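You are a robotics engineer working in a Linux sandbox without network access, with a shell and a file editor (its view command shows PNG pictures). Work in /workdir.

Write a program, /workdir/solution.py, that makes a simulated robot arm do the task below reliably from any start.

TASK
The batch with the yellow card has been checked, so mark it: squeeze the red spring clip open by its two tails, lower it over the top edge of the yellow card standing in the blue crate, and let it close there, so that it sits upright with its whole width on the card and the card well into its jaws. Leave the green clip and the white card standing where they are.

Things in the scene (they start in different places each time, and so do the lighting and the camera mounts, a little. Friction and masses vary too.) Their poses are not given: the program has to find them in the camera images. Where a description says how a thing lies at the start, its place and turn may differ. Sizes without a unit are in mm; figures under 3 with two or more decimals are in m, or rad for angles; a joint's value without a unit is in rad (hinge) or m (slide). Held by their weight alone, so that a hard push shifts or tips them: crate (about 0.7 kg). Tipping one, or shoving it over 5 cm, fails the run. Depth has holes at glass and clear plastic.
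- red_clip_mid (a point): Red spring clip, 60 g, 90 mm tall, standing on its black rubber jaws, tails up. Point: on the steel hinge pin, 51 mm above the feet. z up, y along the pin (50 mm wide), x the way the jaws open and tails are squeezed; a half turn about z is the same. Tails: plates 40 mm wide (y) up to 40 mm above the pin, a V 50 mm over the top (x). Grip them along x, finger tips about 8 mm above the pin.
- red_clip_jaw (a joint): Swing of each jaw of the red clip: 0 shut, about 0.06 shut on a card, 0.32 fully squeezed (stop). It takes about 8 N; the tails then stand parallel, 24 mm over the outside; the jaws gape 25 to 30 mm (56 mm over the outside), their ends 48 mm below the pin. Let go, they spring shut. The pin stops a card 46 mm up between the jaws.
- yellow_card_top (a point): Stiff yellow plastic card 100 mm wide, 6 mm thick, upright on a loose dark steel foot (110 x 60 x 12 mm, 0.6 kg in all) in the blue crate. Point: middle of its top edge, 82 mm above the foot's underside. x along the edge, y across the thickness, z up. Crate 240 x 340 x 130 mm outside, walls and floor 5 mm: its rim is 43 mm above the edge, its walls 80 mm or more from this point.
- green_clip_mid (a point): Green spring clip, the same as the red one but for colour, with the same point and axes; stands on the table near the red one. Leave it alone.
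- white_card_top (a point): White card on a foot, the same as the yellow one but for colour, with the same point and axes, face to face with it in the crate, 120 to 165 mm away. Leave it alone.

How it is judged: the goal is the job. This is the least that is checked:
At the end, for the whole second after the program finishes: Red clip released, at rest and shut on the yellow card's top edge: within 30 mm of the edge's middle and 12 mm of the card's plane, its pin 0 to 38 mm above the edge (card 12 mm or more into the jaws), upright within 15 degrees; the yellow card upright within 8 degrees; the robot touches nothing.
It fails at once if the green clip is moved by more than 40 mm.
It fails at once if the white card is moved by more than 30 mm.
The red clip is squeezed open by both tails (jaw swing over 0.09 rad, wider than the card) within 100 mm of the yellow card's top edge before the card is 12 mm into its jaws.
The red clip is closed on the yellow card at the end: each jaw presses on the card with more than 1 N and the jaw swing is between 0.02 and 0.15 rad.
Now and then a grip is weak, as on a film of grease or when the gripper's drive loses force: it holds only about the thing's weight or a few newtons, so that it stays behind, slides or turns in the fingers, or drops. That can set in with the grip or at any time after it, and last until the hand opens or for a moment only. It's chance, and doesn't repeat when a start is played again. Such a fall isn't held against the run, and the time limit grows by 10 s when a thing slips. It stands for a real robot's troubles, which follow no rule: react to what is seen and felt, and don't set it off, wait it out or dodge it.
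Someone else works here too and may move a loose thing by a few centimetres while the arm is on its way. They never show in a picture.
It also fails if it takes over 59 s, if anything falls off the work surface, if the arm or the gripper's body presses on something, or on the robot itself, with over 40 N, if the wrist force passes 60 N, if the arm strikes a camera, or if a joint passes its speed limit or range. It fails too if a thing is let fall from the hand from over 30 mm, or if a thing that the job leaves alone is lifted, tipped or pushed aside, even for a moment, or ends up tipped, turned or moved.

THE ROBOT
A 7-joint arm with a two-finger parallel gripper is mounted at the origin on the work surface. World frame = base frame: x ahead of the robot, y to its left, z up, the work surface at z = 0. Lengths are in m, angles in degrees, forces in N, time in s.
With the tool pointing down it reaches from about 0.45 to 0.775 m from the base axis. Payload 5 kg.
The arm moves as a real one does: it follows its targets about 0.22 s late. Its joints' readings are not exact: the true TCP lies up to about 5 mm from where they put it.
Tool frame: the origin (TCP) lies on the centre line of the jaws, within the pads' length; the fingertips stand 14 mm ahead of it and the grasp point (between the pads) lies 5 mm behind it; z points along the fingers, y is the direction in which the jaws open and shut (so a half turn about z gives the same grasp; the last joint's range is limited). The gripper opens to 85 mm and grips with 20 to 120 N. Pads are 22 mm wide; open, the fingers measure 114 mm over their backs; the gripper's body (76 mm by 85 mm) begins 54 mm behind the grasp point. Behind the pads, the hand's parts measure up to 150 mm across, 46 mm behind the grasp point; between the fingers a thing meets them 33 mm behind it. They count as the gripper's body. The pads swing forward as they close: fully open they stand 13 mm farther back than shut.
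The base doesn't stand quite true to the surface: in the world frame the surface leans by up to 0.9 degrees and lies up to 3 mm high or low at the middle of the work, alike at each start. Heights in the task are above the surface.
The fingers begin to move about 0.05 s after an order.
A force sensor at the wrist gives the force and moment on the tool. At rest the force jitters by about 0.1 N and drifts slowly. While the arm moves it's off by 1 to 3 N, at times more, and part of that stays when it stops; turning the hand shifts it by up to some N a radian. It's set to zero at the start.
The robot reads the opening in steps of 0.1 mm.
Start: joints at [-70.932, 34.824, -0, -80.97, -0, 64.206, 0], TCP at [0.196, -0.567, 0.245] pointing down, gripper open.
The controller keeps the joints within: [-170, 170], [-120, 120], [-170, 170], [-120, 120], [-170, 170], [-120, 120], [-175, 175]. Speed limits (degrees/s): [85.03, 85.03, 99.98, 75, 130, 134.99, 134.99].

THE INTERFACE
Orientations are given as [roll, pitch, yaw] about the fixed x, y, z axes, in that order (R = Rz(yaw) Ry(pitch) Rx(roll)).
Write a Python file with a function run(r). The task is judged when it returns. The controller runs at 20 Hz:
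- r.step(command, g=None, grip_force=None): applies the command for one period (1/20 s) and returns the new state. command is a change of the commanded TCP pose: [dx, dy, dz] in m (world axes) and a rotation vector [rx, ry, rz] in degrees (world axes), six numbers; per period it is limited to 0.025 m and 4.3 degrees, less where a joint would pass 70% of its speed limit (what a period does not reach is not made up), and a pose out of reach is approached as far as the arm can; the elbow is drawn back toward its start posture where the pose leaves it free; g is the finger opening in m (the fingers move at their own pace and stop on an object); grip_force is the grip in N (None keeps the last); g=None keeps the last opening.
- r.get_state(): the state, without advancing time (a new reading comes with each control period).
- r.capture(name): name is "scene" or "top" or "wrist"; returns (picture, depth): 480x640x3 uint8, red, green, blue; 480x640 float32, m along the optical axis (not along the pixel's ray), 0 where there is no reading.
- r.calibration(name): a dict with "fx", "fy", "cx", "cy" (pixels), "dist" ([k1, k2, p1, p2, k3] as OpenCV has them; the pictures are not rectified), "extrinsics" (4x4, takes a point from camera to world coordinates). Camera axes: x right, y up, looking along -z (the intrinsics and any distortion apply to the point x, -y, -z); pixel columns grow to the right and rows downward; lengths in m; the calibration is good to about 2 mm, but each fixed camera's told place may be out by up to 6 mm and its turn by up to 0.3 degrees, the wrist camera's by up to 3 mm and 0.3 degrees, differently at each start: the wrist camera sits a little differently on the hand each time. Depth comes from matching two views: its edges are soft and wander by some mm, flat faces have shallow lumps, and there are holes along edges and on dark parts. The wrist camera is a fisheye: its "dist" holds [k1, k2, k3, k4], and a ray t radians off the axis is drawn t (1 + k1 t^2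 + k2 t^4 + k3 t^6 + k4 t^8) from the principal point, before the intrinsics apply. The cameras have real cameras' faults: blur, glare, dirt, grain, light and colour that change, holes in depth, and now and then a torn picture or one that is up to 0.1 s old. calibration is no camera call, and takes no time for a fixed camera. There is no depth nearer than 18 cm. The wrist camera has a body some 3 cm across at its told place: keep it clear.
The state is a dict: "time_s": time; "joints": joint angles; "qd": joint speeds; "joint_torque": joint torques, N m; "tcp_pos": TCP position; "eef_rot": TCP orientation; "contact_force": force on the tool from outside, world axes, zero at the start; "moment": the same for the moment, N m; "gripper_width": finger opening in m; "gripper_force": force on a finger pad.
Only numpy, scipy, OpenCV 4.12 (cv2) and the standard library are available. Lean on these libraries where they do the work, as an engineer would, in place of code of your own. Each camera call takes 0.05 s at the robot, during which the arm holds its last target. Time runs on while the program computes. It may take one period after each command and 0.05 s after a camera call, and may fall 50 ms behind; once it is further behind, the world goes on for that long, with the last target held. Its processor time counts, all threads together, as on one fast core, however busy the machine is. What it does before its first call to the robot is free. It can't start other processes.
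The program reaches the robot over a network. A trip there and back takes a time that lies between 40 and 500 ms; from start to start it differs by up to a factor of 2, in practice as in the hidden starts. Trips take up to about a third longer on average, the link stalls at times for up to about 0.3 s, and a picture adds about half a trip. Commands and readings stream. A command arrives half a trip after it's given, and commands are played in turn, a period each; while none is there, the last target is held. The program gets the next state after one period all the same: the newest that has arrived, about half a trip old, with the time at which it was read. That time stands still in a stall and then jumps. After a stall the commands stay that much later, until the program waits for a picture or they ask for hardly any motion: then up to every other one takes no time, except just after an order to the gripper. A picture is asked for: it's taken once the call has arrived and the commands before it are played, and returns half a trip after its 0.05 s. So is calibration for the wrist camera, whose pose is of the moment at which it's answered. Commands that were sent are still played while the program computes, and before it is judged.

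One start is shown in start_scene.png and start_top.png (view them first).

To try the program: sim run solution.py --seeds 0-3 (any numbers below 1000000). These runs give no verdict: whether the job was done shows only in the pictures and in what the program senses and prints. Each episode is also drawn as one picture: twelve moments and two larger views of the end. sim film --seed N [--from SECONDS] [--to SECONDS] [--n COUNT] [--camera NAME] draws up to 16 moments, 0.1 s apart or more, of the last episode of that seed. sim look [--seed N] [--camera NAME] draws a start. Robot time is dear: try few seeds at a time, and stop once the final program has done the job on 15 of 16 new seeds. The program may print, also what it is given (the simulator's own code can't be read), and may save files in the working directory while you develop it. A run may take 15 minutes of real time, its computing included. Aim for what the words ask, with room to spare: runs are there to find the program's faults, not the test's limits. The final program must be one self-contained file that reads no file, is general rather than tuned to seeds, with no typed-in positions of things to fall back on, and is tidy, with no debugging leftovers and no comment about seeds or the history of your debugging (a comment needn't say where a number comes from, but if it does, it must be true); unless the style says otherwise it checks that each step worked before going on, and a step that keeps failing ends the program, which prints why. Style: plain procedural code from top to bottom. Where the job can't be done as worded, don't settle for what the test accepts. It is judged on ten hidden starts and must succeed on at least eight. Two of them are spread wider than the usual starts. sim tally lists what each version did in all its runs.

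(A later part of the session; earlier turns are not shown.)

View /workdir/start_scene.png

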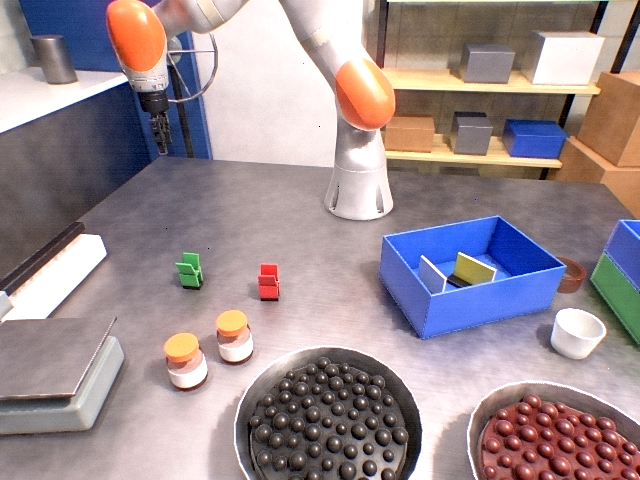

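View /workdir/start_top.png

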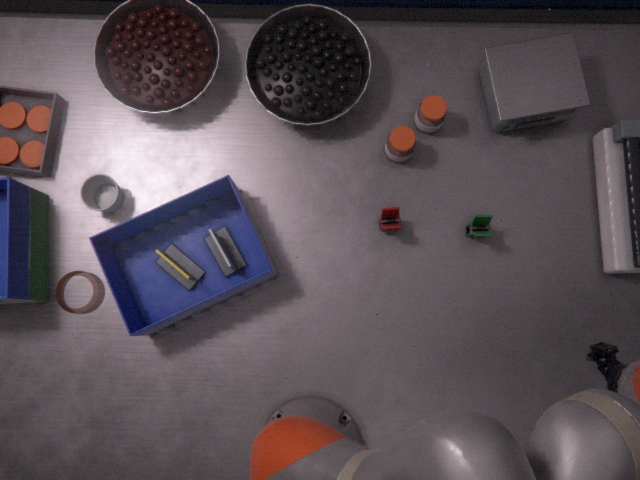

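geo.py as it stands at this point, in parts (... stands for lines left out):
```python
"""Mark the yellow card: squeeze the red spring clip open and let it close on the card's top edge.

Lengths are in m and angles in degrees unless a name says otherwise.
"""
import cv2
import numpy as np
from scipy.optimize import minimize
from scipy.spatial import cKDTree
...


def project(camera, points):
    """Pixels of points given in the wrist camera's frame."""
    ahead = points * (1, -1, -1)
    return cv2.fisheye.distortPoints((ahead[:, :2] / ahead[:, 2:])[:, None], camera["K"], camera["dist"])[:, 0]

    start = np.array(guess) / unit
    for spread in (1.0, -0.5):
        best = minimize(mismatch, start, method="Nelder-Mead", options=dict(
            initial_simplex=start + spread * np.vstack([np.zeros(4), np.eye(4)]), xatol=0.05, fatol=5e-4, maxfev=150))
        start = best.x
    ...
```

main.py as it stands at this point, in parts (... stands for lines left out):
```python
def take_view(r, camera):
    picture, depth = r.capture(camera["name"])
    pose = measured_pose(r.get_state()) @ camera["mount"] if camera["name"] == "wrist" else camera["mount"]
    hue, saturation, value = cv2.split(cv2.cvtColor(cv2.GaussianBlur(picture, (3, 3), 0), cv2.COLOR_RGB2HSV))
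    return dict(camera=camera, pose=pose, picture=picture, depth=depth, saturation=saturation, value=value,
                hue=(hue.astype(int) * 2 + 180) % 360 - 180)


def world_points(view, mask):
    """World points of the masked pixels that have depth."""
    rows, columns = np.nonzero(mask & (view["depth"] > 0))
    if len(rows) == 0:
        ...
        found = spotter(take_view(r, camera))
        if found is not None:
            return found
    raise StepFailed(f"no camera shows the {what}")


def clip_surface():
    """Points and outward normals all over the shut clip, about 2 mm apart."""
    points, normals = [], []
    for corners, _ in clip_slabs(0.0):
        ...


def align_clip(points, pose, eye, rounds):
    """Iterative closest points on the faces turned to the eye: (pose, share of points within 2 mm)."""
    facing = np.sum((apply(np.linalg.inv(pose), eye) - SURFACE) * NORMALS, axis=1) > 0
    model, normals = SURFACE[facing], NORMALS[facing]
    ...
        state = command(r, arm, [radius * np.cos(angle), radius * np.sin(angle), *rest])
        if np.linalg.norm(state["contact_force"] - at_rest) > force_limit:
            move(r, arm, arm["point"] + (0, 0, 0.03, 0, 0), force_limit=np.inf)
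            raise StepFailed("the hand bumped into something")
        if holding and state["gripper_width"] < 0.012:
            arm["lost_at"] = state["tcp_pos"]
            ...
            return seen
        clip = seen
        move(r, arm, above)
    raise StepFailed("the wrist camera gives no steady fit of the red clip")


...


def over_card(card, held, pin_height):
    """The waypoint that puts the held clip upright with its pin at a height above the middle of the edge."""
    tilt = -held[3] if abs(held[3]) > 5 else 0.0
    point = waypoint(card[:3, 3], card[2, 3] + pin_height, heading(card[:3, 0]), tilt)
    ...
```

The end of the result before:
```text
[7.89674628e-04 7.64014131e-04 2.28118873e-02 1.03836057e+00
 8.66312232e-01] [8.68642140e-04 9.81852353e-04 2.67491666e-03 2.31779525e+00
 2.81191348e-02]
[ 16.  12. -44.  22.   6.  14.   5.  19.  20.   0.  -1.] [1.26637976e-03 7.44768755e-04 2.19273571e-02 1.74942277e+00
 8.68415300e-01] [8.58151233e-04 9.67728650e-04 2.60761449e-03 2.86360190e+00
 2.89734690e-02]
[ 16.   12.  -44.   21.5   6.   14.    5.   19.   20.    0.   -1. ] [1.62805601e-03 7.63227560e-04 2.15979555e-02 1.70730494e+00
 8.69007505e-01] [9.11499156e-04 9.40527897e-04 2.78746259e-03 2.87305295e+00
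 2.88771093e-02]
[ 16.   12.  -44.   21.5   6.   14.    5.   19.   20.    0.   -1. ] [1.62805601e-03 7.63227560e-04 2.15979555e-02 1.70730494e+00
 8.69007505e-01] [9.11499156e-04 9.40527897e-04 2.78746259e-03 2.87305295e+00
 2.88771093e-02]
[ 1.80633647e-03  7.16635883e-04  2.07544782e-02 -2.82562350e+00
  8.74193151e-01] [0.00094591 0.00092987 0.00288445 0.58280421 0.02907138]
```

```bash
cd /workdir; cat > src.py <<'E'
"""Mark the yellow card: squeeze the red spring clip open and let it close on the card's top edge.

The fixed cameras find the clip and the card roughly, the wrist camera measures them and watches the grip.
A clip that has fallen over or lies out of a straight grip's reach is first stood up on a free part of the table.
Lengths are in m and angles in degrees unless stated otherwise.
"""
import itertools

import cv2
import numpy as np
from scipy.optimize import minimize
from scipy.spatial import cKDTree
from scipy.spatial.transform import Rotation as Rot

# One half of the shut clip as slabs about the pin, in mm: outline in x and z, span in y, red or not.
# Listed from far to near as the wrist camera sees a held clip.
CLIP_HALF = [
    ([(0, -39), (13, -39), (13, -51), (0, -51)], (-23, 23), False),  # rubber
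    ([(11, 0), (16, 0), (13, -46), (8, -46)], (-22, 22), True),  # jaw
    ([(0, 5), (14, 5), (14, -5), (0, -5)], (-22, -19), True),  # far lug
    ([(0, 5), (14, 5), (14, -5), (0, -5)], (19, 22), True),  # near lug
    ([(6.5, -1.5), (20, 38.5), (24.7, 37), (11.2, -3)], (-20, 20), True),  # tail
]
SQUEEZED_RAD = 0.32
PIN_HEIGHT = 0.051
CARD_HALF_WIDTH = 0.050
CARD_HEIGHT = 0.085  # of its edge, with the crate's floor

OPEN = 0.068
GRIP_FORCE = 25
CARRY_HEIGHT = 0.245  # of the TCP: the jaws of a held clip clear the crate's rim
LOOK_HEIGHT = 0.215
GOOD_GRIP = np.array([0.0, 0.0, 0.023, 0.0])  # arguments of held_pose
PITCH_BIAS = -3.0  # what the outline fit reads for a clip that hangs straight
PIN_ABOVE_EDGE = 0.016
ATTEMPTS = 6
LAST_CHECK_TIME = 55  # s; later, there is no time to act on one more look

MAP_CORNER, MAP_CELL, MAP_SHAPE = np.array([-0.1, -1.0]), 0.004, (300, 500)


class StepFailed(Exception):
    """A step did not work; the job is taken up again from a fresh look."""


class CannotGoOn(Exception):
    """Trying again would not help."""


# ---------------------------------------------------------------- geometry

def transform(rotation, position):
    matrix = np.eye(4)
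    matrix[:3, :3], matrix[:3, 3] = rotation, position
    return matrix


def apply(matrix, points):
    return points @ matrix[:3, :3].T + matrix[:3, 3]


def turn(axes, angles):
    return Rot.from_euler(axes, angles, degrees=True).as_matrix()


def heading(vector):
    return np.degrees(np.arctan2(vector[1], vector[0]))


def wrapped(angle, period=360):
    return (angle + period / 2) % period - period / 2


def lean_of(pose):
    return np.degrees(np.arccos(np.clip(pose[2, 2], -1, 1)))


def slab(outline, span):
    """Corners of a slab given in mm: first its outline at one end, then at the other."""
    return np.array([(x, y, z) for y in span for x, z in outline]) / 1000


def clip_slabs(swing_rad):
    """(corners, is red) of the clip's parts; the pin and the spring come just before the tails."""
    swung = Rot.from_euler("y", -swing_rad).as_matrix()
    parts = [(slab(outline, span) @ swung.T * (side, 1, 1), red)
             for outline, span, red in CLIP_HALF for side in (-1, 1)]
    ring = np.array([(np.cos(a), np.sin(a)) for a in np.arange(8) * np.pi / 4])
    return parts[:-2] + [(slab(3.5 * ring, (-25, 25)), False), (slab(7 * ring, (-11, 11)), False)] + parts[-2:]


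def clip_surface():
    """Points and outward normals all over the shut clip, about 2 mm apart."""
    points, normals = [], []
    for corners, _ in clip_slabs(0.0):
        n = len(corners) // 2
        faces = [corners[[i, (i + 1) % n, (i + 1) % n + n, i + n]] for i in range(n)]
        for a, b, c, d in faces + ([corners[:4], corners[4:]] if n == 4 else []):
            u, v = (np.linspace(0, 1, int(np.linalg.norm(side) / 0.002) + 2) for side in (b - a, d - a))
            u, v = (grid.reshape(-1, 1) for grid in np.meshgrid(u, v))
            points.append((1 - v) * (a + u * (b - a)) + v * (d + u * (c - d)))
            normal = np.cross(b - a, d - a)
            normal *= np.sign(normal @ (a - corners.mean(axis=0))) / np.linalg.norm(normal)
            normals.append(np.tile(normal, (len(u), 1)))
    return np.vstack(points), np.vstack(normals)


def hand_surface():
    """Points on the hand at the opening OPEN, its camera and the wrist, in the tool frame."""
    boxes = [((-11, 11), (34, 47), (-20, 11)), ((-11, 11), (-47, -34), (-20, 11)),  # pads
             ((-14, 14), (34, 56), (-38, -20)), ((-14, 14), (-56, -34), (-38, -20)),  # fingers
             ((-19, 19), (-68, 68), (-100, -40)), ((-38, 38), (-43, 43), (-160, -59)),  # linkage, body
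             ((66, 102), (-21, 15), (-146, -110)),  # camera
             ((-50, 50), (-50, 50), (-210, -160)), ((-68, 68), (-68, 68), (-350, -210))]  # flange, wrist
    points = []
    for box in boxes:
        axes = [np.linspace(low, high, (high - low) // 9 + 2) for low, high in box]
        grid = np.array(list(itertools.product(*axes)))
        points.append(grid[((grid == grid.min(axis=0)) | (grid == grid.max(axis=0))).any(axis=1)])
    return np.vstack(points) / 1000


CLIP_POINTS, CLIP_NORMALS = clip_surface()
HAND_POINTS = hand_surface()


# ---------------------------------------------------------------- cameras

def measured_pose(state):
    return transform(turn("xyz", state["eef_rot"]), state["tcp_pos"])


def open_camera(r, name):
    """A camera's lens and mount; the wrist camera's mount is in the tool frame. The arm must be at rest."""
    told = r.calibration(name)
    camera = dict(name=name, dist=np.asarray(told["dist"], float), mount=np.asarray(told["extrinsics"]),
                  K=np.array([[told["fx"], 0, told["cx"]], [0, told["fy"], told["cy"]], [0, 0, 1]]))
    if name == "wrist":
        camera["mount"] = np.linalg.inv(measured_pose(r.get_state())) @ camera["mount"]
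    return camera


def take_view(r, camera):
    picture, depth = r.capture(camera["name"])
    pose = measured_pose(r.get_state()) @ camera["mount"] if camera["name"] == "wrist" else camera["mount"]
    hue, saturation, value = cv2.split(cv2.cvtColor(cv2.GaussianBlur(picture, (3, 3), 0), cv2.COLOR_RGB2HSV))
    return dict(camera=camera, pose=pose, picture=picture, depth=depth, saturation=saturation, value=value,
                hue=wrapped(2.0 * hue))


def world_points(view, mask):
    """World points of the masked pixels that have depth."""
    rows, columns = np.nonzero(mask & (view["depth"] > 0))
    if len(rows) == 0:
        return np.zeros((0, 3))
    camera = view["camera"]
    undistort = cv2.fisheye.undistortPoints if camera["name"] == "wrist" else cv2.undistortPoints
    flat = undistort(np.c_[columns, rows].astype(float)[:, None], camera["K"], camera["dist"])[:, 0]
    rays = np.c_[flat[:, 0], -flat[:, 1], -np.ones(len(flat))]
    return apply(view["pose"], rays * view["depth"][rows, columns, None])


def wrist_pixels(camera, points):
    """Pixels of points given in the wrist camera's frame."""
    ahead = points * (1, -1, -1)
    return cv2.fisheye.distortPoints((ahead[:, :2] / ahead[:, 2:])[:, None], camera["K"], camera["dist"])[:, 0]


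def coloured(view, low_hue, high_hue, saturation):
    return ((view["hue"] >= low_hue) & (view["hue"] <= high_hue)
            & (view["saturation"] > saturation) & (view["value"] > 15))


def morph(mask, operation, size):
    return cv2.morphologyEx(mask.astype(np.uint8), operation, np.ones((size, size), np.uint8)) > 0


def patches(view, mask, gap, least):
    """(mask, world points) of each patch that lies low and within the arm's reach; small gaps are bridged."""
    _, labels, stats, _ = cv2.connectedComponentsWithStats(morph(mask, cv2.MORPH_CLOSE, gap).astype(np.uint8))
    for i in np.flatnonzero(stats[1:, cv2.CC_STAT_AREA] >= least) + 1:
        patch = (labels == i) & mask
        points = world_points(view, patch)
        if len(points) >= least / 2:
            x, y, z = np.median(points, axis=0)
            if 0.33 < np.hypot(x, y) < 0.8 and x > 0 and z < 0.2:
                yield patch, points


def line_through(points):
    """A frame on the line that the points follow as seen from above, with x along it."""
    dx, dy, x, y = cv2.fitLine(1000 * points[:, :2].astype(np.float32), cv2.DIST_HUBER, 3, 0.01, 0.001).ravel()
    return transform(turn("z", heading((dx, dy))), (x / 1000, y / 1000, np.median(points[:, 2])))


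# ---------------------------------------------------------------- finding things

def spot_clip(view):
    """Rough place of the red clip: the purest red patch of about its size, or None."""
    gap, least = (11, 300) if view["camera"]["name"] == "wrist" else (5, 50)
    red_pixels = morph(coloured(view, -30, 30, 70), cv2.MORPH_OPEN, 3)
    best, place = 0.15, None
    for patch, points in patches(view, red_pixels, gap, least):
        size = np.ptp(np.percentile(points, (15, 85), axis=0), axis=0).max()
        red, green, blue = np.median(view["picture"][patch], axis=0)
        purity = (red - green - 2 * max(green - blue, 0)) / (red + 10)
        if 0.015 < size < 0.09 and np.percentile(points[:, 2], 85) > 0.015 and purity > best:
            best, place = purity, np.median(points, axis=0)
    return place


def spot_card(view):
    """Rough pose of the yellow card's top edge: the strongest yellow patch amid blue, or None."""
    blue = coloured(view, -160, -100, 70)
    most, card = 0, None
    for patch, points in patches(view, coloured(view, 28, 80, 60), 5, 40):
        strength = np.sum(view["saturation"][patch] - 60.0)
        if strength > most and blue[morph(patch, cv2.MORPH_DILATE, 35)].mean() > 0.15:
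            most, card = strength, line_through(points)
            card[2, 3] = CARD_HEIGHT
    return card


def align_clip(points, pose, eye, rounds=8):
    """Iterative closest points on the faces turned to the eye: (pose, share of points within 2 mm)."""
    facing = np.sum((apply(np.linalg.inv(pose), eye) - CLIP_POINTS) * CLIP_NORMALS, axis=1) > 0
    model, normals = CLIP_POINTS[facing], CLIP_NORMALS[facing]
    tree = cKDTree(model)
    for reach in np.geomspace(0.012, 0.003, rounds):
        local = apply(np.linalg.inv(pose), points)
        distance, nearest = tree.query(local)
        gap = local - model[nearest]
        direction = np.where(distance[:, None] > 0.002, gap / np.maximum(distance, 1e-6)[:, None], normals[nearest])
        weight = 1 / (1 + (distance / reach) ** 2)
        jacobian = np.c_[np.cross(local, direction) / 0.03, direction] * weight[:, None]
        error = np.sum(gap * direction, axis=1) * weight
        step = np.linalg.solve(jacobian.T @ jacobian + 0.2 * np.eye(6), jacobian.T @ error)
        pose = pose @ transform(Rot.from_rotvec(step[:3] / 0.03).as_matrix(), step[3:])
    return pose, np.mean(distance < 0.002)


def measure_clip(view, near):
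    """Pose of the loose red clip, standing or lying, from a wrist view, or None."""
    points = world_points(view, morph(coloured(view, -40, 14, 45), cv2.MORPH_ERODE, 3))
    centre = near
    for radius in (0.09, 0.07, 0.06):
        close = points[np.linalg.norm(points[:, :2] - centre[:2], axis=1) < radius]
        if len(close) < 250:
            return None
        centre = np.median(close, axis=0)
    points = close[np.linspace(0, len(close) - 1, 700).astype(int)]
    eye, top = view["pose"][:3, 3], np.percentile(points[:, 2], 97)
    standing = [transform(turn("z", yaw), (*centre[:2], top - 0.038)) for yaw in range(0, 180, 30)]
    lying = [transform(turn(axis + "z", (90, yaw)), (*centre[:2], top - 0.022))
             for axis in "xy" for yaw in range(0, 360, 30)]
    best = (None, 0)
    for starts in (standing, lying):
        rough = sorted((align_clip(points[::6], start, eye) for start in starts), key=lambda fit: -fit[1])
        fits = [align_clip(points, align_clip(points[::3], pose, eye)[0], eye) for pose, _ in rough[:3]]
        best = max([best] + fits, key=lambda fit: fit[1])
        if best[1] > 0.9:
            break
    print('  clip fit', round(best[1], 2), best[0][:3, 3].round(4), best[0][:3, 2].round(2), best[0][:3, 1].round(2))  #DBG
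    return best[0] if best[1] > 0.65 else None


def measure_card(view, expected):
    """Pose of the yellow card's top edge from a wrist view, or None. Only the end toward the camera need show.

    Edges are found by their height, since a lit edge can lose its colour; colour and nearness choose among them.
    """
    usable = ~coloured(view, -160, 14, 90) & (view["depth"] > 0)
    usable[:, :120] = usable[:, 520:] = False
    points = world_points(view, usable)
    level = np.zeros_like(usable)
    level[usable] = ((abs(points[:, 2] - expected[2, 3]) < 0.010)
                     & (np.linalg.norm(points[:, :2] - expected[:2, 3], axis=1) < 0.22))
    best, card = -np.inf, None
    for patch, points in patches(view, level, 5, 100):
        edge = points[abs(points[:, 2] - np.percentile(points[:, 2], 80)) < 0.0025]
        if len(edge) < 60:
            continue
        pose = line_through(edge)
        if pose[:3, 0] @ view["pose"][:3, 1] < 0:
            pose = pose @ transform(turn("z", 180), 0)
        along, across, _ = apply(np.linalg.inv(pose), edge).T
        far_end, near_end = np.percentile(along, (0.5, 99.5))
        if not 0.015 < near_end - far_end < 0.115 or np.mean(abs(across) < 0.005) < 0.8:
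            continue
        pose = pose @ transform(np.eye(3), (near_end - CARD_HALF_WIDTH + 0.001, 0, 0))
        red, green, blue = view["picture"][patch].mean(axis=0)
        yellowness = (min(red, green) - blue) / (red + 10)
        distance = np.linalg.norm(pose[:2, 3] - expected[:2, 3])
        print('  card fit', len(edge), round(near_end - far_end, 4), pose[:3, 3].round(4), round(heading(pose[:3, 0]), 1), round(yellowness, 2), round(distance, 3))  #DBG
        if (yellowness > 0.25 or yellowness > -0.05 and distance < 0.06) and yellowness - 2 * distance > best:
            best, card = yellowness - 2 * distance, pose
    return card


def held_pose(along, across, down, pitch):
    """The squeezed clip in the tool frame: its pin lies along tool x and may pitch between the pads."""
    return transform(turn("y", pitch) @ [[0, 1, 0], [1, 0, 0], [0, 0, -1]], (along, across, down))


def measure_grip(view, guess):
    """Match the squeezed clip's red outline to a wrist view: (arguments of held_pose, correlation)."""
    camera, corner, half_size = view["camera"], np.array([200, 120]), (120, 180)
    red, green, _ = cv2.split(view["picture"][120:480, 200:440].astype(np.float32))
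    seen = np.clip(cv2.resize((red - green) / (red + green + 20), half_size, interpolation=cv2.INTER_AREA), 0.03, 0.2)
    seen = (seen - seen.mean()) / (np.linalg.norm(seen - seen.mean()) + 1e-6)
    parts = clip_slabs(SQUEEZED_RAD)
    corners = np.vstack([part for part, _ in parts])
    fingers = np.array(list(itertools.product((-11, 11), (12, 30), (-40, 13)))) / 1000
    fingers = np.vstack([fingers, fingers * (1, -1, 1)])
    shades = [255 * is_red for _, is_red in parts] + [0, 0]
    splits = np.cumsum([len(part) for part, _ in parts] + [8])
    order = [*range(8), -2, -1, *range(8, 12)]  # the fingers hide the jaws but not the tails
    from_tool = np.linalg.inv(camera["mount"])
    unit = np.array([0.004, 0.002, 0.006, 5.0])

    def mismatch(scaled):
        along, across, down, pitch = scaled * unit
        points = np.vstack([apply(held_pose(along, across, down, pitch + PITCH_BIAS), corners), fingers + (0, across, 0)])
        pixels = (wrist_pixels(camera, apply(from_tool, points)) - corner) * 16
        shapes = np.split(pixels.round().astype(np.int32), splits)
        drawn = np.zeros(red.shape, np.uint8)
        for i in order:
            cv2.fillConvexPoly(drawn, cv2.convexHull(shapes[i]), shades[i], cv2.LINE_8, 4)
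        drawn = cv2.resize(drawn, half_size, interpolation=cv2.INTER_AREA).astype(np.float32)
        drawn -= drawn.mean()
        return -float((drawn * seen).sum() / (np.linalg.norm(drawn) + 1e-6))

    def refine(start):
        for spread in (1.0, -0.5):
            simplex = start + spread * np.vstack([np.zeros(4), np.eye(4)])
            fit = minimize(mismatch, start, method="Nelder-Mead",
                           options=dict(initial_simplex=simplex, xatol=0.05, fatol=5e-4, maxfev=150))
            start = fit.x
        return fit

    best = refine(guess / unit)
    if best.fun > -0.75:
        grid = itertools.product((-0.012, 0, 0.012), (0,), (0.02, 0.033, 0.046), range(-36, 37, 9))
        best = min(best, refine(min((np.array(start) / unit for start in grid), key=mismatch)), key=lambda fit: fit.fun)
    return best.x * unit, -best.fun


# ---------------------------------------------------------------- free space

def cells(points):
    index = np.clip(((points[:, :2] - MAP_CORNER) / MAP_CELL).astype(int), 0, np.array(MAP_SHAPE) - 1)
    return index[:, 0], index[:, 1]


def height_map(view):
    """Height of what a view shows, leaving out red things and soft depth edges; -1 where it shows nothing."""
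    depth, kernel = view["depth"], np.ones((3, 3), np.uint8)
    keep = np.ones(depth.shape, bool)
    if view["camera"]["name"] == "wrist":
        step = cv2.dilate(depth, kernel) - cv2.erode(np.where(depth > 0, depth, 9).astype(np.float32), kernel)
        red = morph(morph(coloured(view, -40, 14, 45), cv2.MORPH_OPEN, 3), cv2.MORPH_DILATE, 25)
        keep = (step < 0.008) & ~red
        keep[::2, ::2] = keep[1::2] = False
    points = world_points(view, keep)
    points = points[points[:, 2] < 0.3]
    points = points[np.argsort(points[:, 2])]
    heights = np.full(MAP_SHAPE, -1, np.float32)
    heights[cells(points)] = points[:, 2]
    return heights


def erase(heights, place, radius):
    row, column = (int(index[0]) for index in cells(place[None]))
    cv2.circle(heights, (column, row), int(radius / MAP_CELL), 0, -1)


def grown(heights, margin):
    size = 2 * round(margin / MAP_CELL) + 1
    return cv2.dilate(heights, cv2.getStructuringElement(cv2.MORPH_ELLIPSE, (size, size)))


def hand_is_clear(heights, pose):
    """Whether the hand can come straight down to a pose."""
    points = apply(pose, HAND_POINTS)
    return np.all(points[:, 2] > heights[cells(points)])


def within_reach(pose):
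    """Whether the arm can hold a pose with its joints well within range and its wrist not straight."""
    wrist = pose[:3, 3] - 0.2855 * pose[:3, 2] - (0, 0, 0.36)
    span = np.linalg.norm(wrist)
    if not 0.425 < span < 0.805:
        return False
    forearm = (np.degrees(np.arctan2(np.hypot(*wrist[:2]), wrist[2]))
               + np.degrees(np.arccos((span ** 2 + 0.4 ** 2 - 0.42 ** 2) / (2 * span * 0.4))))
    hand = turn("yz", (forearm, heading(wrist))).T @ pose[:3, :3] @ turn("z", 180)
    fifth, sixth, seventh = Rot.from_matrix(hand).as_euler("ZYZ", degrees=True)
    return abs(fifth) < 130 and 22 < sixth < 112 and abs(seventh) < 160


# ---------------------------------------------------------------- motion
# A waypoint is (x, y, z, yaw, tilt); the tilt turns the hand about the line on which the fingers close.

def waypoint(place, height, yaw, tilt=0.0):
    return np.array([place[0], place[1], height, heading(place) + wrapped(yaw - heading(place)), tilt])


def at_height(point, height):
    return np.array([*point[:2], height, *point[3:]])


def pose_of(point):
    return transform(turn("yxz", (point[4], 180, point[3])), point[:3])


def handy_yaw(place, yaw, present=None):
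    """Of a yaw and its half turn, the one nearer the present yaw or, failing that, the last joint's middle."""
    if present is not None:
        kept = present + wrapped(yaw - present, 180)
        if abs(wrapped(kept - heading(place))) < 110:
            return kept
    return heading(place) + wrapped(yaw - heading(place), 180)


def path(start, goal, shares):
    """Waypoints on an arc about the base."""
    first, last = (np.array([np.hypot(*point[:2]), np.radians(heading(point)), *point[2:]]) for point in (start, goal))
    radius, angle, *rest = (first + np.outer(shares, last - first)).T
    return np.column_stack([radius * np.cos(angle), radius * np.sin(angle), *rest])


def adopt_measured_pose(arm, state):
    arm["pose"] = pose = measured_pose(state)
    tilt = np.degrees(np.arctan2(pose[2, 0], -pose[2, 2]))
    arm["point"] = waypoint(pose[:3, 3], pose[2, 3], heading(pose[:3, 1]) + 90, tilt)


def command(r, arm, point, opening=None):
    """Send one period's step to a waypoint."""
    pose = pose_of(point)
    spin = Rot.from_matrix(pose[:3, :3] @ arm["pose"][:3, :3].T).as_rotvec(degrees=True)
    state = r.step([*(pose[:3, 3] - arm["pose"][:3, 3]), *spin], opening, GRIP_FORCE)
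    arm.update(point=np.array(point), pose=pose)
    return state


def settle(r, arm):
    """Wait for the arm to come to rest, and say whether it did so on its target."""
    still_since = None
    for _ in range(80):
        state = command(r, arm, arm["point"])
        error = np.linalg.inv(arm["pose"]) @ measured_pose(state)
        if np.linalg.norm(error[:3, 3]) < 0.0008 and Rot.from_matrix(error[:3, :3]).magnitude() < 0.005:
            return True
        if still_since is None or np.abs(state["qd"]).max() > 0.5:
            still_since = state["time_s"]
        if state["time_s"] - still_since > 0.8:
            break
    adopt_measured_pose(arm, state)
    return False


def move(r, arm, goal, speed=0.32, stop=True, force_limit=15):
    """Move smoothly to a waypoint. Backs off from a bump, and halts if a held clip leaves the fingers."""
    for _ in range(3):
        start = arm["point"]
        swing, (yaw, tilt) = heading(goal) - heading(start), goal[3:] - start[3:]
        seconds = max(np.linalg.norm(goal[:3] - start[:3]) / speed, abs(swing) / 36,
                      np.hypot(max(abs(yaw), abs(yaw - swing)), 1.2 * tilt) / 56)
        shares = np.linspace(0, 1, int(20 * seconds) + 5)[1:]
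        force_before = r.get_state()["contact_force"]
        for point in path(start, goal, shares ** 2 * (3 - 2 * shares)):
            state = command(r, arm, point)
            if np.linalg.norm(state["contact_force"] - force_before) > force_limit:
                move(r, arm, at_height(point, state["tcp_pos"][2] + 0.02), force_limit=np.inf)
                raise StepFailed("the hand bumped into something")
            if arm["held"] is not None:
                arm["last_held_at"] = state["tcp_pos"]
                if state["gripper_width"] < 0.012:
                    arm["held"] = None
                    raise StepFailed("the clip slipped out of the hand")
        if not stop or settle(r, arm):
            return
    raise StepFailed("the arm does not reach its target")


def rise(r, arm, height, **options):
    if arm["point"][2] < height:
        move(r, arm, at_height(arm["point"], height), **options)


def set_fingers(r, arm, opening):
    """Order an opening, wait until the fingers reach it or stop on something, and return their width."""
    widths = []
    for _ in range(30):
        state = command(r, arm, arm["point"], opening)
        widths.append(state["gripper_width"])
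        stopped = len(widths) > 3 and np.ptp(widths[-4:]) < 0.0003 and state["gripper_force"] > 0.7 * GRIP_FORCE
        if stopped and opening < widths[-1] or abs(widths[-1] - opening) < 0.003:
            break
    return widths[-1]


def ramp_fingers(r, arm, first, last, lift, periods):
    start = arm["point"]
    for share in np.linspace(0, 1, periods + 1)[1:]:
        command(r, arm, at_height(start, start[2] + lift * share), first + (last - first) * share)


def squeeze(r, arm):
    """Close on the clip and return the opening.

    Squeezed tails grow taller and closing pads swing forward, so the hand lifts meanwhile to spare the table.
    """
    ramp_fingers(r, arm, OPEN, 0.051, 0, 6)
    ramp_fingers(r, arm, 0.051, 0.022, 0.017, 16)
    return set_fingers(r, arm, 0.0)


def let_go(r, arm):
    """Open gently, sinking by as much as the clip would rise while its tails spread."""
    arm["held"] = None
    width = r.get_state()["gripper_width"]
    if width < 0.04:
        ramp_fingers(r, arm, width, 0.048, -0.006, 14)
    if set_fingers(r, arm, OPEN) < OPEN - 0.008:
        raise StepFailed("the fingers do not open")


# ---------------------------------------------------------------- looking for the clip

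def spot_from_afar(r, site, spotter, what):
    """Ask the fixed cameras in turn; they swap places, so that a second search starts with the other one."""
    for camera in site["fixed"] * 2:
        found = spotter(take_view(r, camera))
        if found is not None:
            site["fixed"].reverse()
            return found
    raise CannotGoOn(f"no camera shows the {what}")


def inspect_clip(r, arm, site, near):
    """Measure the clip from above, moving until the hand is over it. Returns its pose and the last view."""
    close_up = np.full(MAP_SHAPE, -1, np.float32)
    present_yaw, misses = (arm["point"][3] if arm["point"][2] < LOOK_HEIGHT else None), 0
    for _ in range(6):
        view = take_view(r, site["wrist"])
        clip = measure_clip(view, near)
        if clip is None:
            misses += 1
            elsewhere = spot_clip(view)
            if elsewhere is not None:
                near = elsewhere
                move(r, arm, waypoint(near, CARRY_HEIGHT, heading(near)))
            elif misses > 1:
                break
            continue
        close_up = np.maximum(close_up, height_map(view))
        near = clip[:3, 3]
        if lean_of(clip) < 20:
            present_yaw = handy_yaw(near, heading(clip[:3, 1]), present_yaw)
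            above = waypoint(near, max(near[2] + 0.096, 0.15), present_yaw)
            done = np.linalg.norm(above[:3] - arm["point"][:3]) < 0.008 and abs(above[3] - arm["point"][3]) < 8
        else:
            above = waypoint(near, LOOK_HEIGHT, heading(near))
            done = np.linalg.norm(above[:2] - arm["point"][:2]) < 0.06
        if done:
            site["heights"] = np.where(close_up > -1, close_up, site["heights"])
            return clip, view
        move(r, arm, above)
    site["clip_near"] = None
    raise StepFailed("the wrist camera gives no steady fit of the red clip")


def find_clip(r, arm, site):
    """Go to where the clip was last known to be, or ask the fixed cameras, and measure it there."""
    if site["clip_near"] is None:
        rise(r, arm, CARRY_HEIGHT, stop=False)
        move(r, arm, site["home"])
        site["clip_near"] = spot_from_afar(r, site, spot_clip, "red clip")
    near = site["clip_near"]
    if not site["hand_over_clip"]:
        rise(r, arm, LOOK_HEIGHT, stop=False)
        move(r, arm, waypoint(near, LOOK_HEIGHT, heading(near)))
    site["hand_over_clip"] = False
    clip, view = inspect_clip(r, arm, site, near)
    site["clip_near"] = clip[:3, 3]
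    if site["table"] is None:
        site["table"] = clip[2, 3] - PIN_HEIGHT
    return clip, view


# ---------------------------------------------------------------- standing the clip up

def plan_set_down(site, start, held):
    """The nearest free waypoint at which a clip held at this pose in the hand stands upright, or None."""
    up = held[:3, 2]
    tilt = np.degrees(np.arctan2(up[0], -up[2]))
    for_clip, for_hand = grown(site["heights"], 0.08), grown(site["heights"], 0.016)
    places = np.mgrid[0.3:0.72:0.02, -0.56:0.3:0.02].reshape(2, -1).T
    radii = np.linalg.norm(places, axis=1)
    places = places[(radii > 0.47) & (radii < 0.7) & (for_clip[cells(places)] < site["table"] + 0.022)]
    places = places[np.argsort(np.linalg.norm(places - start[:2], axis=1))]
    yaws = start[3] + np.array(sorted(range(-160, 161, 20), key=abs))
    for place in places[:90:3]:
        for yaw in yaws:
            point = waypoint(place, site["table"] + PIN_HEIGHT + 0.006, yaw, tilt)
            point[:3] -= pose_of(point)[:3, :3] @ held[:3, 3]
            if not within_reach(pose_of(point)) or not hand_is_clear(for_hand, pose_of(point)):
                continue
            way = path(at_height(start, CARRY_HEIGHT), at_height(point, CARRY_HEIGHT), np.linspace(0, 1, 9))
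            if all(within_reach(pose_of(via)) and hand_is_clear(for_hand, pose_of(via)) for via in way):
                return point
    return None


def set_down(r, arm, site, point):
    """Carry the held clip to a set-down waypoint and leave it standing there."""
    if r.get_state()["gripper_width"] < 0.04:
        point = at_height(point, point[2] + 0.004)
    pin = apply(pose_of(point), arm["held"][:3, 3])
    if np.linalg.norm(point[:3] - arm["point"][:3]) > 0.05:
        rise(r, arm, CARRY_HEIGHT, stop=False)
        move(r, arm, at_height(point, CARRY_HEIGHT), stop=False)
        move(r, arm, at_height(point, point[2] + 0.025), speed=0.22, stop=False)
    else:
        move(r, arm, at_height(point, max(point[2], arm["point"][2]) + 0.01), speed=0.1, stop=False)
    move(r, arm, point, speed=0.05)
    let_go(r, arm)
    site["clip_near"] = pin


def side_grasps(clip):
    """Waypoints that take the clip across its pin's ends or its tails, best first, each with the clip in the hand."""
    grasps = []
    for axis, side, tilt in itertools.product((0, 1), (90, -90), range(-45, 46, 15)):
        if abs(clip[2, axis]) > 0.42:
            continue
        point = waypoint(clip[:3, 3], clip[2, 3], heading(clip[:3, axis]) + side, tilt)
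        approach = pose_of(point)[:3, 2]
        point[:3] += 0.024 * clip[:3, 2] if axis == 0 else -0.007 * approach
        held = np.linalg.inv(pose_of(point)) @ clip
        tilt_standing = np.degrees(np.arccos(-held[2, 2]))
        if tilt_standing < 92 and (axis == 1 or tilt_standing > 30):
            grasps.append((max(abs(tilt), tilt_standing) + 0.1 * abs(point[3] - heading(point)), point, held))
    return [grasp[1:] for grasp in sorted(grasps, key=lambda grasp: grasp[0])]


def stand_clip_up(r, arm, site, clip):
    """Pick the clip up as it lies and stand it on a free part of the table."""
    heights = grown(site["heights"], 0.004)
    for grasp, held in side_grasps(clip):
        if within_reach(pose_of(grasp)) and hand_is_clear(heights, pose_of(grasp)):
            goal = plan_set_down(site, grasp, held)
            if goal is not None:
                break
    else:
        raise CannotGoOn("the red clip lies where the hand has no room to take it")
    print('  stand up', grasp.round(3), goal.round(3), round(r.get_state()['time_s'], 1))  #DBG
    rise(r, arm, LOOK_HEIGHT, stop=False)
    move(r, arm, at_height(grasp, LOOK_HEIGHT), stop=False)
    move(r, arm, at_height(grasp, grasp[2] + 0.04), speed=0.2, stop=False)
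    move(r, arm, grasp, speed=0.08)
    if squeeze(r, arm) < 0.015:
        raise StepFailed("the fingers closed on nothing")
    arm["held"] = held
    set_down(r, arm, site, goal)


# ---------------------------------------------------------------- marking the card

def check_grip(r, arm, site, guess):
    """A wrist view and the squeezed clip's place in the hand (arguments of held_pose)."""
    for _ in range(3):
        view = take_view(r, site["wrist"])
        width = r.get_state()["gripper_width"]
        if width < 0.012:
            arm["held"] = None
            raise StepFailed("the clip is not in the hand")
        grip, match = measure_grip(view, guess)
        print('  held', round(r.get_state()['time_s'], 1), (grip * [1e3, 1e3, 1e3, 1]).round(1), round(match, 2), width)  #DBG
        if match > 0.55:
            arm["held"] = held_pose(*grip)
            if width < 0.028 and abs(grip[3]) < 30:
                return view, grip
    raise StepFailed(f"the clip is not held squeezed and straight (opening {1000 * width:.0f} mm)")


def tail_grasp(arm, clip):
    """The waypoint that puts the pads on the tails of a standing clip."""
    yaw = handy_yaw(clip[:3, 3], heading(clip[:3, 1]), arm["point"][3])
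    up = turn("z", -yaw) @ clip[:3, 2]
    tilt = np.degrees(np.arctan2(-up[0], up[2]))
    place = apply(clip, np.array([0, 0, 0.014]))
    return waypoint(place, place[2], yaw, tilt if abs(tilt) > 5 else 0)


def pick_clip(r, arm, site, grasp):
    """Squeeze the clip open by its tails and lift it just clear. Returns its place in the hand."""
    move(r, arm, at_height(grasp, arm["point"][2]), stop=False)
    move(r, arm, grasp, speed=0.09)
    squeeze(r, arm)
    arm.update(held=held_pose(*GOOD_GRIP), last_held_at=grasp[:3])
    settle(r, arm)
    _, grip = check_grip(r, arm, site, GOOD_GRIP)
    if grip[2] > GOOD_GRIP[2] + 0.011 or abs(grip[3]) > 10:
        raise StepFailed("the clip slid in the fingers as it was lifted")
    return grip


def over_card(card, grip, pin_height):
    """The waypoint that puts the held clip upright with its pin at a height above the middle of the edge."""
    point = waypoint(card[:3, 3], card[2, 3] + pin_height, heading(card[:3, 0]), -grip[3] if abs(grip[3]) > 4 else 0)
    point[:3] -= pose_of(point)[:3, :3] @ grip[:3]
    return point


def carry_to_card(r, arm, site, grip):
    """Bring the open jaws just above the card's edge and line them up on it. Returns the grip as last seen."""
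    place = site["card"][:3, 3]
    yaw = handy_yaw(place, heading(site["card"][:3, 0]))
    rise(r, arm, CARRY_HEIGHT, speed=0.25, stop=False)
    move(r, arm, waypoint(place - turn("z", yaw) @ (0.02, 0, 0), CARRY_HEIGHT, yaw))
    for _ in range(6):
        view, grip = check_grip(r, arm, site, grip)
        card = measure_card(view, site["card"])
        if card is None:
            backed_off = arm["point"][:3] - arm["pose"][:3, 0] * 0.02
            rise(r, arm, CARRY_HEIGHT, stop=False)
            move(r, arm, waypoint(backed_off, CARRY_HEIGHT, arm["point"][3]))
            continue
        site["card"] = card
        ready = over_card(card, grip, 0.078)
        off = ready - arm["point"]
        along, across, up = card[:3, :3].T @ off[:3]
        if abs(along) < 0.008 and abs(across) < 0.003 and abs(up) < 0.008 and np.abs(off[3:]).max() < 5:
            return grip
        if np.hypot(along, across) > 0.035:
            move(r, arm, at_height(ready, max(ready[2], arm["point"][2])), speed=0.2, stop=False)
        move(r, arm, ready, speed=0.12)
    raise StepFailed("the jaws could not be lined up with the yellow card")


def clip_on(r, arm, site, grip):
    """Lower the open jaws over the edge, let them close, and lift the hand off."""
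    card = site["card"]
    move(r, arm, over_card(card, grip, PIN_ABOVE_EDGE), speed=0.06, force_limit=7)
    now, match = measure_grip(take_view(r, site["wrist"]), grip)
    if match > 0.7 and abs(now[3] - grip[3]) > 6:
        move(r, arm, over_card(card, now, PIN_ABOVE_EDGE), speed=0.05)
    let_go(r, arm)
    site.update(clip_near=card[:3, 3], hand_over_clip=True)
    move(r, arm, at_height(arm["point"], arm["point"][2] + 0.04), speed=0.1, stop=False)
    move(r, arm, waypoint(card[:3, 3], card[2, 3] + PIN_ABOVE_EDGE + 0.099, arm["point"][3]), speed=0.15)


def card_is_marked(site, clip, view):
    if np.linalg.norm(clip[:3, 3] - site["card"][:3, 3]) > 0.09:
        return False
    card = measure_card(view, site["card"])
    along, across, up = apply(np.linalg.inv(site["card"] if card is None else card), clip[:3, 3])
    print(f"The clip's pin is {1000 * along:.0f} mm along, {1000 * across:.0f} mm across and {1000 * up:.0f} mm "
          f"above the middle of the card's edge; the clip leans {lean_of(clip):.0f} degrees.")
    return abs(along) < 0.022 and abs(across) < 0.008 and 0 < up < 0.031 and lean_of(clip) < 11


def free_the_hand(r, arm, site):
    """After a failed step, end with open, empty fingers; a clip still held is put on the table, not dropped."""
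    settle(r, arm)
    if arm["held"] is not None and r.get_state()["gripper_width"] > 0.012:
        goal = plan_set_down(site, arm["point"], arm["held"])
        if goal is None:
            raise CannotGoOn("there is no free place to put the clip down")
        set_down(r, arm, site, goal)
    elif arm["last_held_at"] is not None:
        site["clip_near"] = arm["last_held_at"]
        if r.get_state()["gripper_width"] < 0.012:
            rise(r, arm, LOOK_HEIGHT, stop=False)
    arm.update(held=None, last_held_at=None)
    command(r, arm, arm["point"], OPEN)


def survey(r, arm):
    """What the fixed cameras show of the work site."""
    site = dict(wrist=open_camera(r, "wrist"), fixed=[open_camera(r, "top"), open_camera(r, "scene")],
                home=arm["point"], table=None, hand_over_clip=False)
    view = take_view(r, site["fixed"][0])
    site.update(clip_near=spot_clip(view), card=spot_card(view), heights=np.maximum(height_map(view), 0))
    site["fixed"].reverse()
    if site["clip_near"] is None:
        site["clip_near"] = spot_from_afar(r, site, spot_clip, "red clip")
    if site["card"] is None:
        site["card"] = spot_from_afar(r, site, spot_card, "yellow card")
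    erase(site["heights"], site["clip_near"], 0.05)
    erase(site["heights"], arm["point"], 0.13)
    return site


def mark_card(r, arm):
    site = survey(r, arm)
    failed = False
    for _ in range(ATTEMPTS):
        try:
            if failed:
                free_the_hand(r, arm, site)
                failed = False
            clip, view = find_clip(r, arm, site)
            if card_is_marked(site, clip, view):
                print("Done: the red clip sits on the yellow card.")
                return
            grasp = tail_grasp(arm, clip)
            if lean_of(clip) > 20 or not hand_is_clear(site["heights"], pose_of(grasp)):
                print("The red clip cannot be taken by its tails as it lies; standing it on the table.")
                stand_clip_up(r, arm, site, clip)
                continue
            grip = pick_clip(r, arm, site, grasp)
            grip = carry_to_card(r, arm, site, grip)
            clip_on(r, arm, site, grip)
            if r.get_state()["time_s"] > LAST_CHECK_TIME:
                print("The clip was let go on the card; no time is left to check it.")
                return
        except StepFailed as why:
            print(f"At {r.get_state()['time_s']:.1f} s: {why}.")
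            failed = True
    raise CannotGoOn(f"the card is not marked after {ATTEMPTS} attempts")


def run(r):
    arm = dict(held=None, last_held_at=None)  # held: the clip's pose in the tool frame
    adopt_measured_pose(arm, r.get_state())
    command(r, arm, arm["point"], OPEN)
    try:
        mark_card(r, arm)
    except CannotGoOn as why:
        print(f"Stopped: {why}.")
E
cat > v7.py <<'E'
import pickle,glob,time
exec(open('src.py').read())
class F:
    def calibration(s,n): return s.c
    def capture(s,n): return s.im
    def get_state(s): return s.s
def view(name,im,c,s=None,s0=None):
    f=F();f.c=c;f.im=im;f.s=s0 if s0 else s;cam=open_camera(f,name);f.s=s;return take_view(f,cam)
def rv(o,i):
    n,im,s=o['shots'][i];return view(n,im,o['cal'][n][0],s,o['cal'][n][1])
def load(t): return pickle.load(open(glob.glob('d/r_*%s*'%t)[0],'rb'))
if __name__=='__main__':
  for f in sorted(glob.glob('d/p*.pkl')):
    o=pickle.load(open(f,'rb'))
    for n in ('top','scene'):
        v=view(n,o[n],o[n+'_c']);print(n,spot_clip(v),spot_card(v)[:2,3])
  o=load('17151');v=rv(o,0);card=spot_card(v);t=time.process_time();H=height_map(v);print(time.process_time()-t)
  for i in (5,6,7,10,12):
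    v=rv(o,i);t=time.process_time();c=measure_card(v,card);print(i,c is not None,time.process_time()-t)
    if i<12:print(measure_grip(v,GOOD_GRIP))
  t=time.process_time();W=np.maximum(height_map(rv(o,2)),height_map(rv(o,12)));print(time.process_time()-t)
  dv=lambda d,a,b:cv2.applyColorMap((np.clip((d-a)/(b-a),0,1)*255).astype('u1'),cv2.COLORMAP_TURBO)
  cv2.imwrite('a.png',cv2.resize(np.vstack([dv(H,-.02,.16),dv(W,-.02,.16)]),None,fx=2.5,fy=2.5,interpolation=0))
  s=o['log'][300][0];print(s['joints']);pose=measured_pose(s)
  exec(open('src.py').read().replace("    return abs(fifth)","    print(fifth,sixth,seventh);return abs(fifth)"));within_reach(pose)
E
python3 v7.py
```

View /workdir/a.png

```text
top [ 0.49995779 -0.46335849  0.06372006] [0.46067005 0.21278681]
scene [ 0.51854048 -0.44965453  0.01812401] [0.46186852 0.21360144]
top [ 0.42447343 -0.29791542  0.07164975] [0.60053575 0.14525917]
scene [ 0.42940868 -0.29602292  0.04868395] [0.60611415 0.14881271]
top [ 0.46663512 -0.1291017   0.06398863] [0.55825508 0.23689213]
scene [ 0.46898835 -0.11818187  0.05507713] [0.55153185 0.24253225]
top [ 0.53013435 -0.30423495  0.06262466] [0.56453991 0.18283008]
scene [ 0.54470123 -0.31331908  0.04858452] [0.55804992 0.16752756]
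top [ 0.48073589 -0.18401974  0.05900017] [0.5802291  0.13527168]
scene [ 0.48912703 -0.19720189  0.07865129] [0.59681195 0.13386554]
top [ 0.49703243 -0.44242396  0.06093404] [0.51358724 0.11192121]
scene [ 0.50784845 -0.44114547  0.04349765] [0.5137471  0.10418773]
1.1786642029999994
  card fit 832 0.0839 [0.4888 0.3261 0.0871] 1.0 0.17 0.004
  card fit 908 0.0975 [0.4745 0.2146 0.087 ] -17.0 -0.04 0.109
5 True 0.023678298000000098
(array([ 1.27930929e-03,  1.02641411e-04,  2.10484152e-02, -2.15730644e-01]), np.float64(0.917861819267273))
  card fit 1209 0.0725 [0.4901 0.3258 0.087 ] 1.4 0.15 0.005
  card fit 907 0.0745 [0.4529 0.2212 0.0868] -16.1 -0.04 0.107
6 True 0.023680513000000403
(array([ 1.49314538e-03,  1.07289086e-04,  2.10182965e-02, -4.76034152e-01]), np.float64(0.9191130995750427))
  card fit 748 0.0747 [0.489 0.326 0.087] 1.0 0.16 0.005
  card fit 876 0.0971 [0.4746 0.2141 0.087 ] -16.6 -0.04 0.109
7 True 0.02274298300000055
(array([ 0.00175628,  0.00010099,  0.02054559, -0.00797381]), np.float64(0.9176430106163025))
  card fit 926 0.0567 [0.49   0.3259 0.0869] 0.7 0.18 0.005
  card fit 941 0.0817 [0.4596 0.2192 0.0868] -16.7 -0.04 0.107
10 True 0.022163176000000284
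(array([ 1.63399120e-03,  9.35433267e-05,  2.07482193e-02, -6.53865221e-01]), np.float64(0.9206365942955017))
  card fit 417 0.0323 [0.4897 0.3268 0.087 ] 0.4 0.2 0.006
  card fit 990 0.097 [0.4748 0.2141 0.0869] -16.9 -0.05 0.109
12 True 0.023594250000000372
0.06915871400000029
[ 31.64074644  32.4609675    3.63176537 -85.00198598  -2.19521013
  62.60626396  34.56483097]
-0.0006986491914023291 62.59147916545736 32.98253750195551
```

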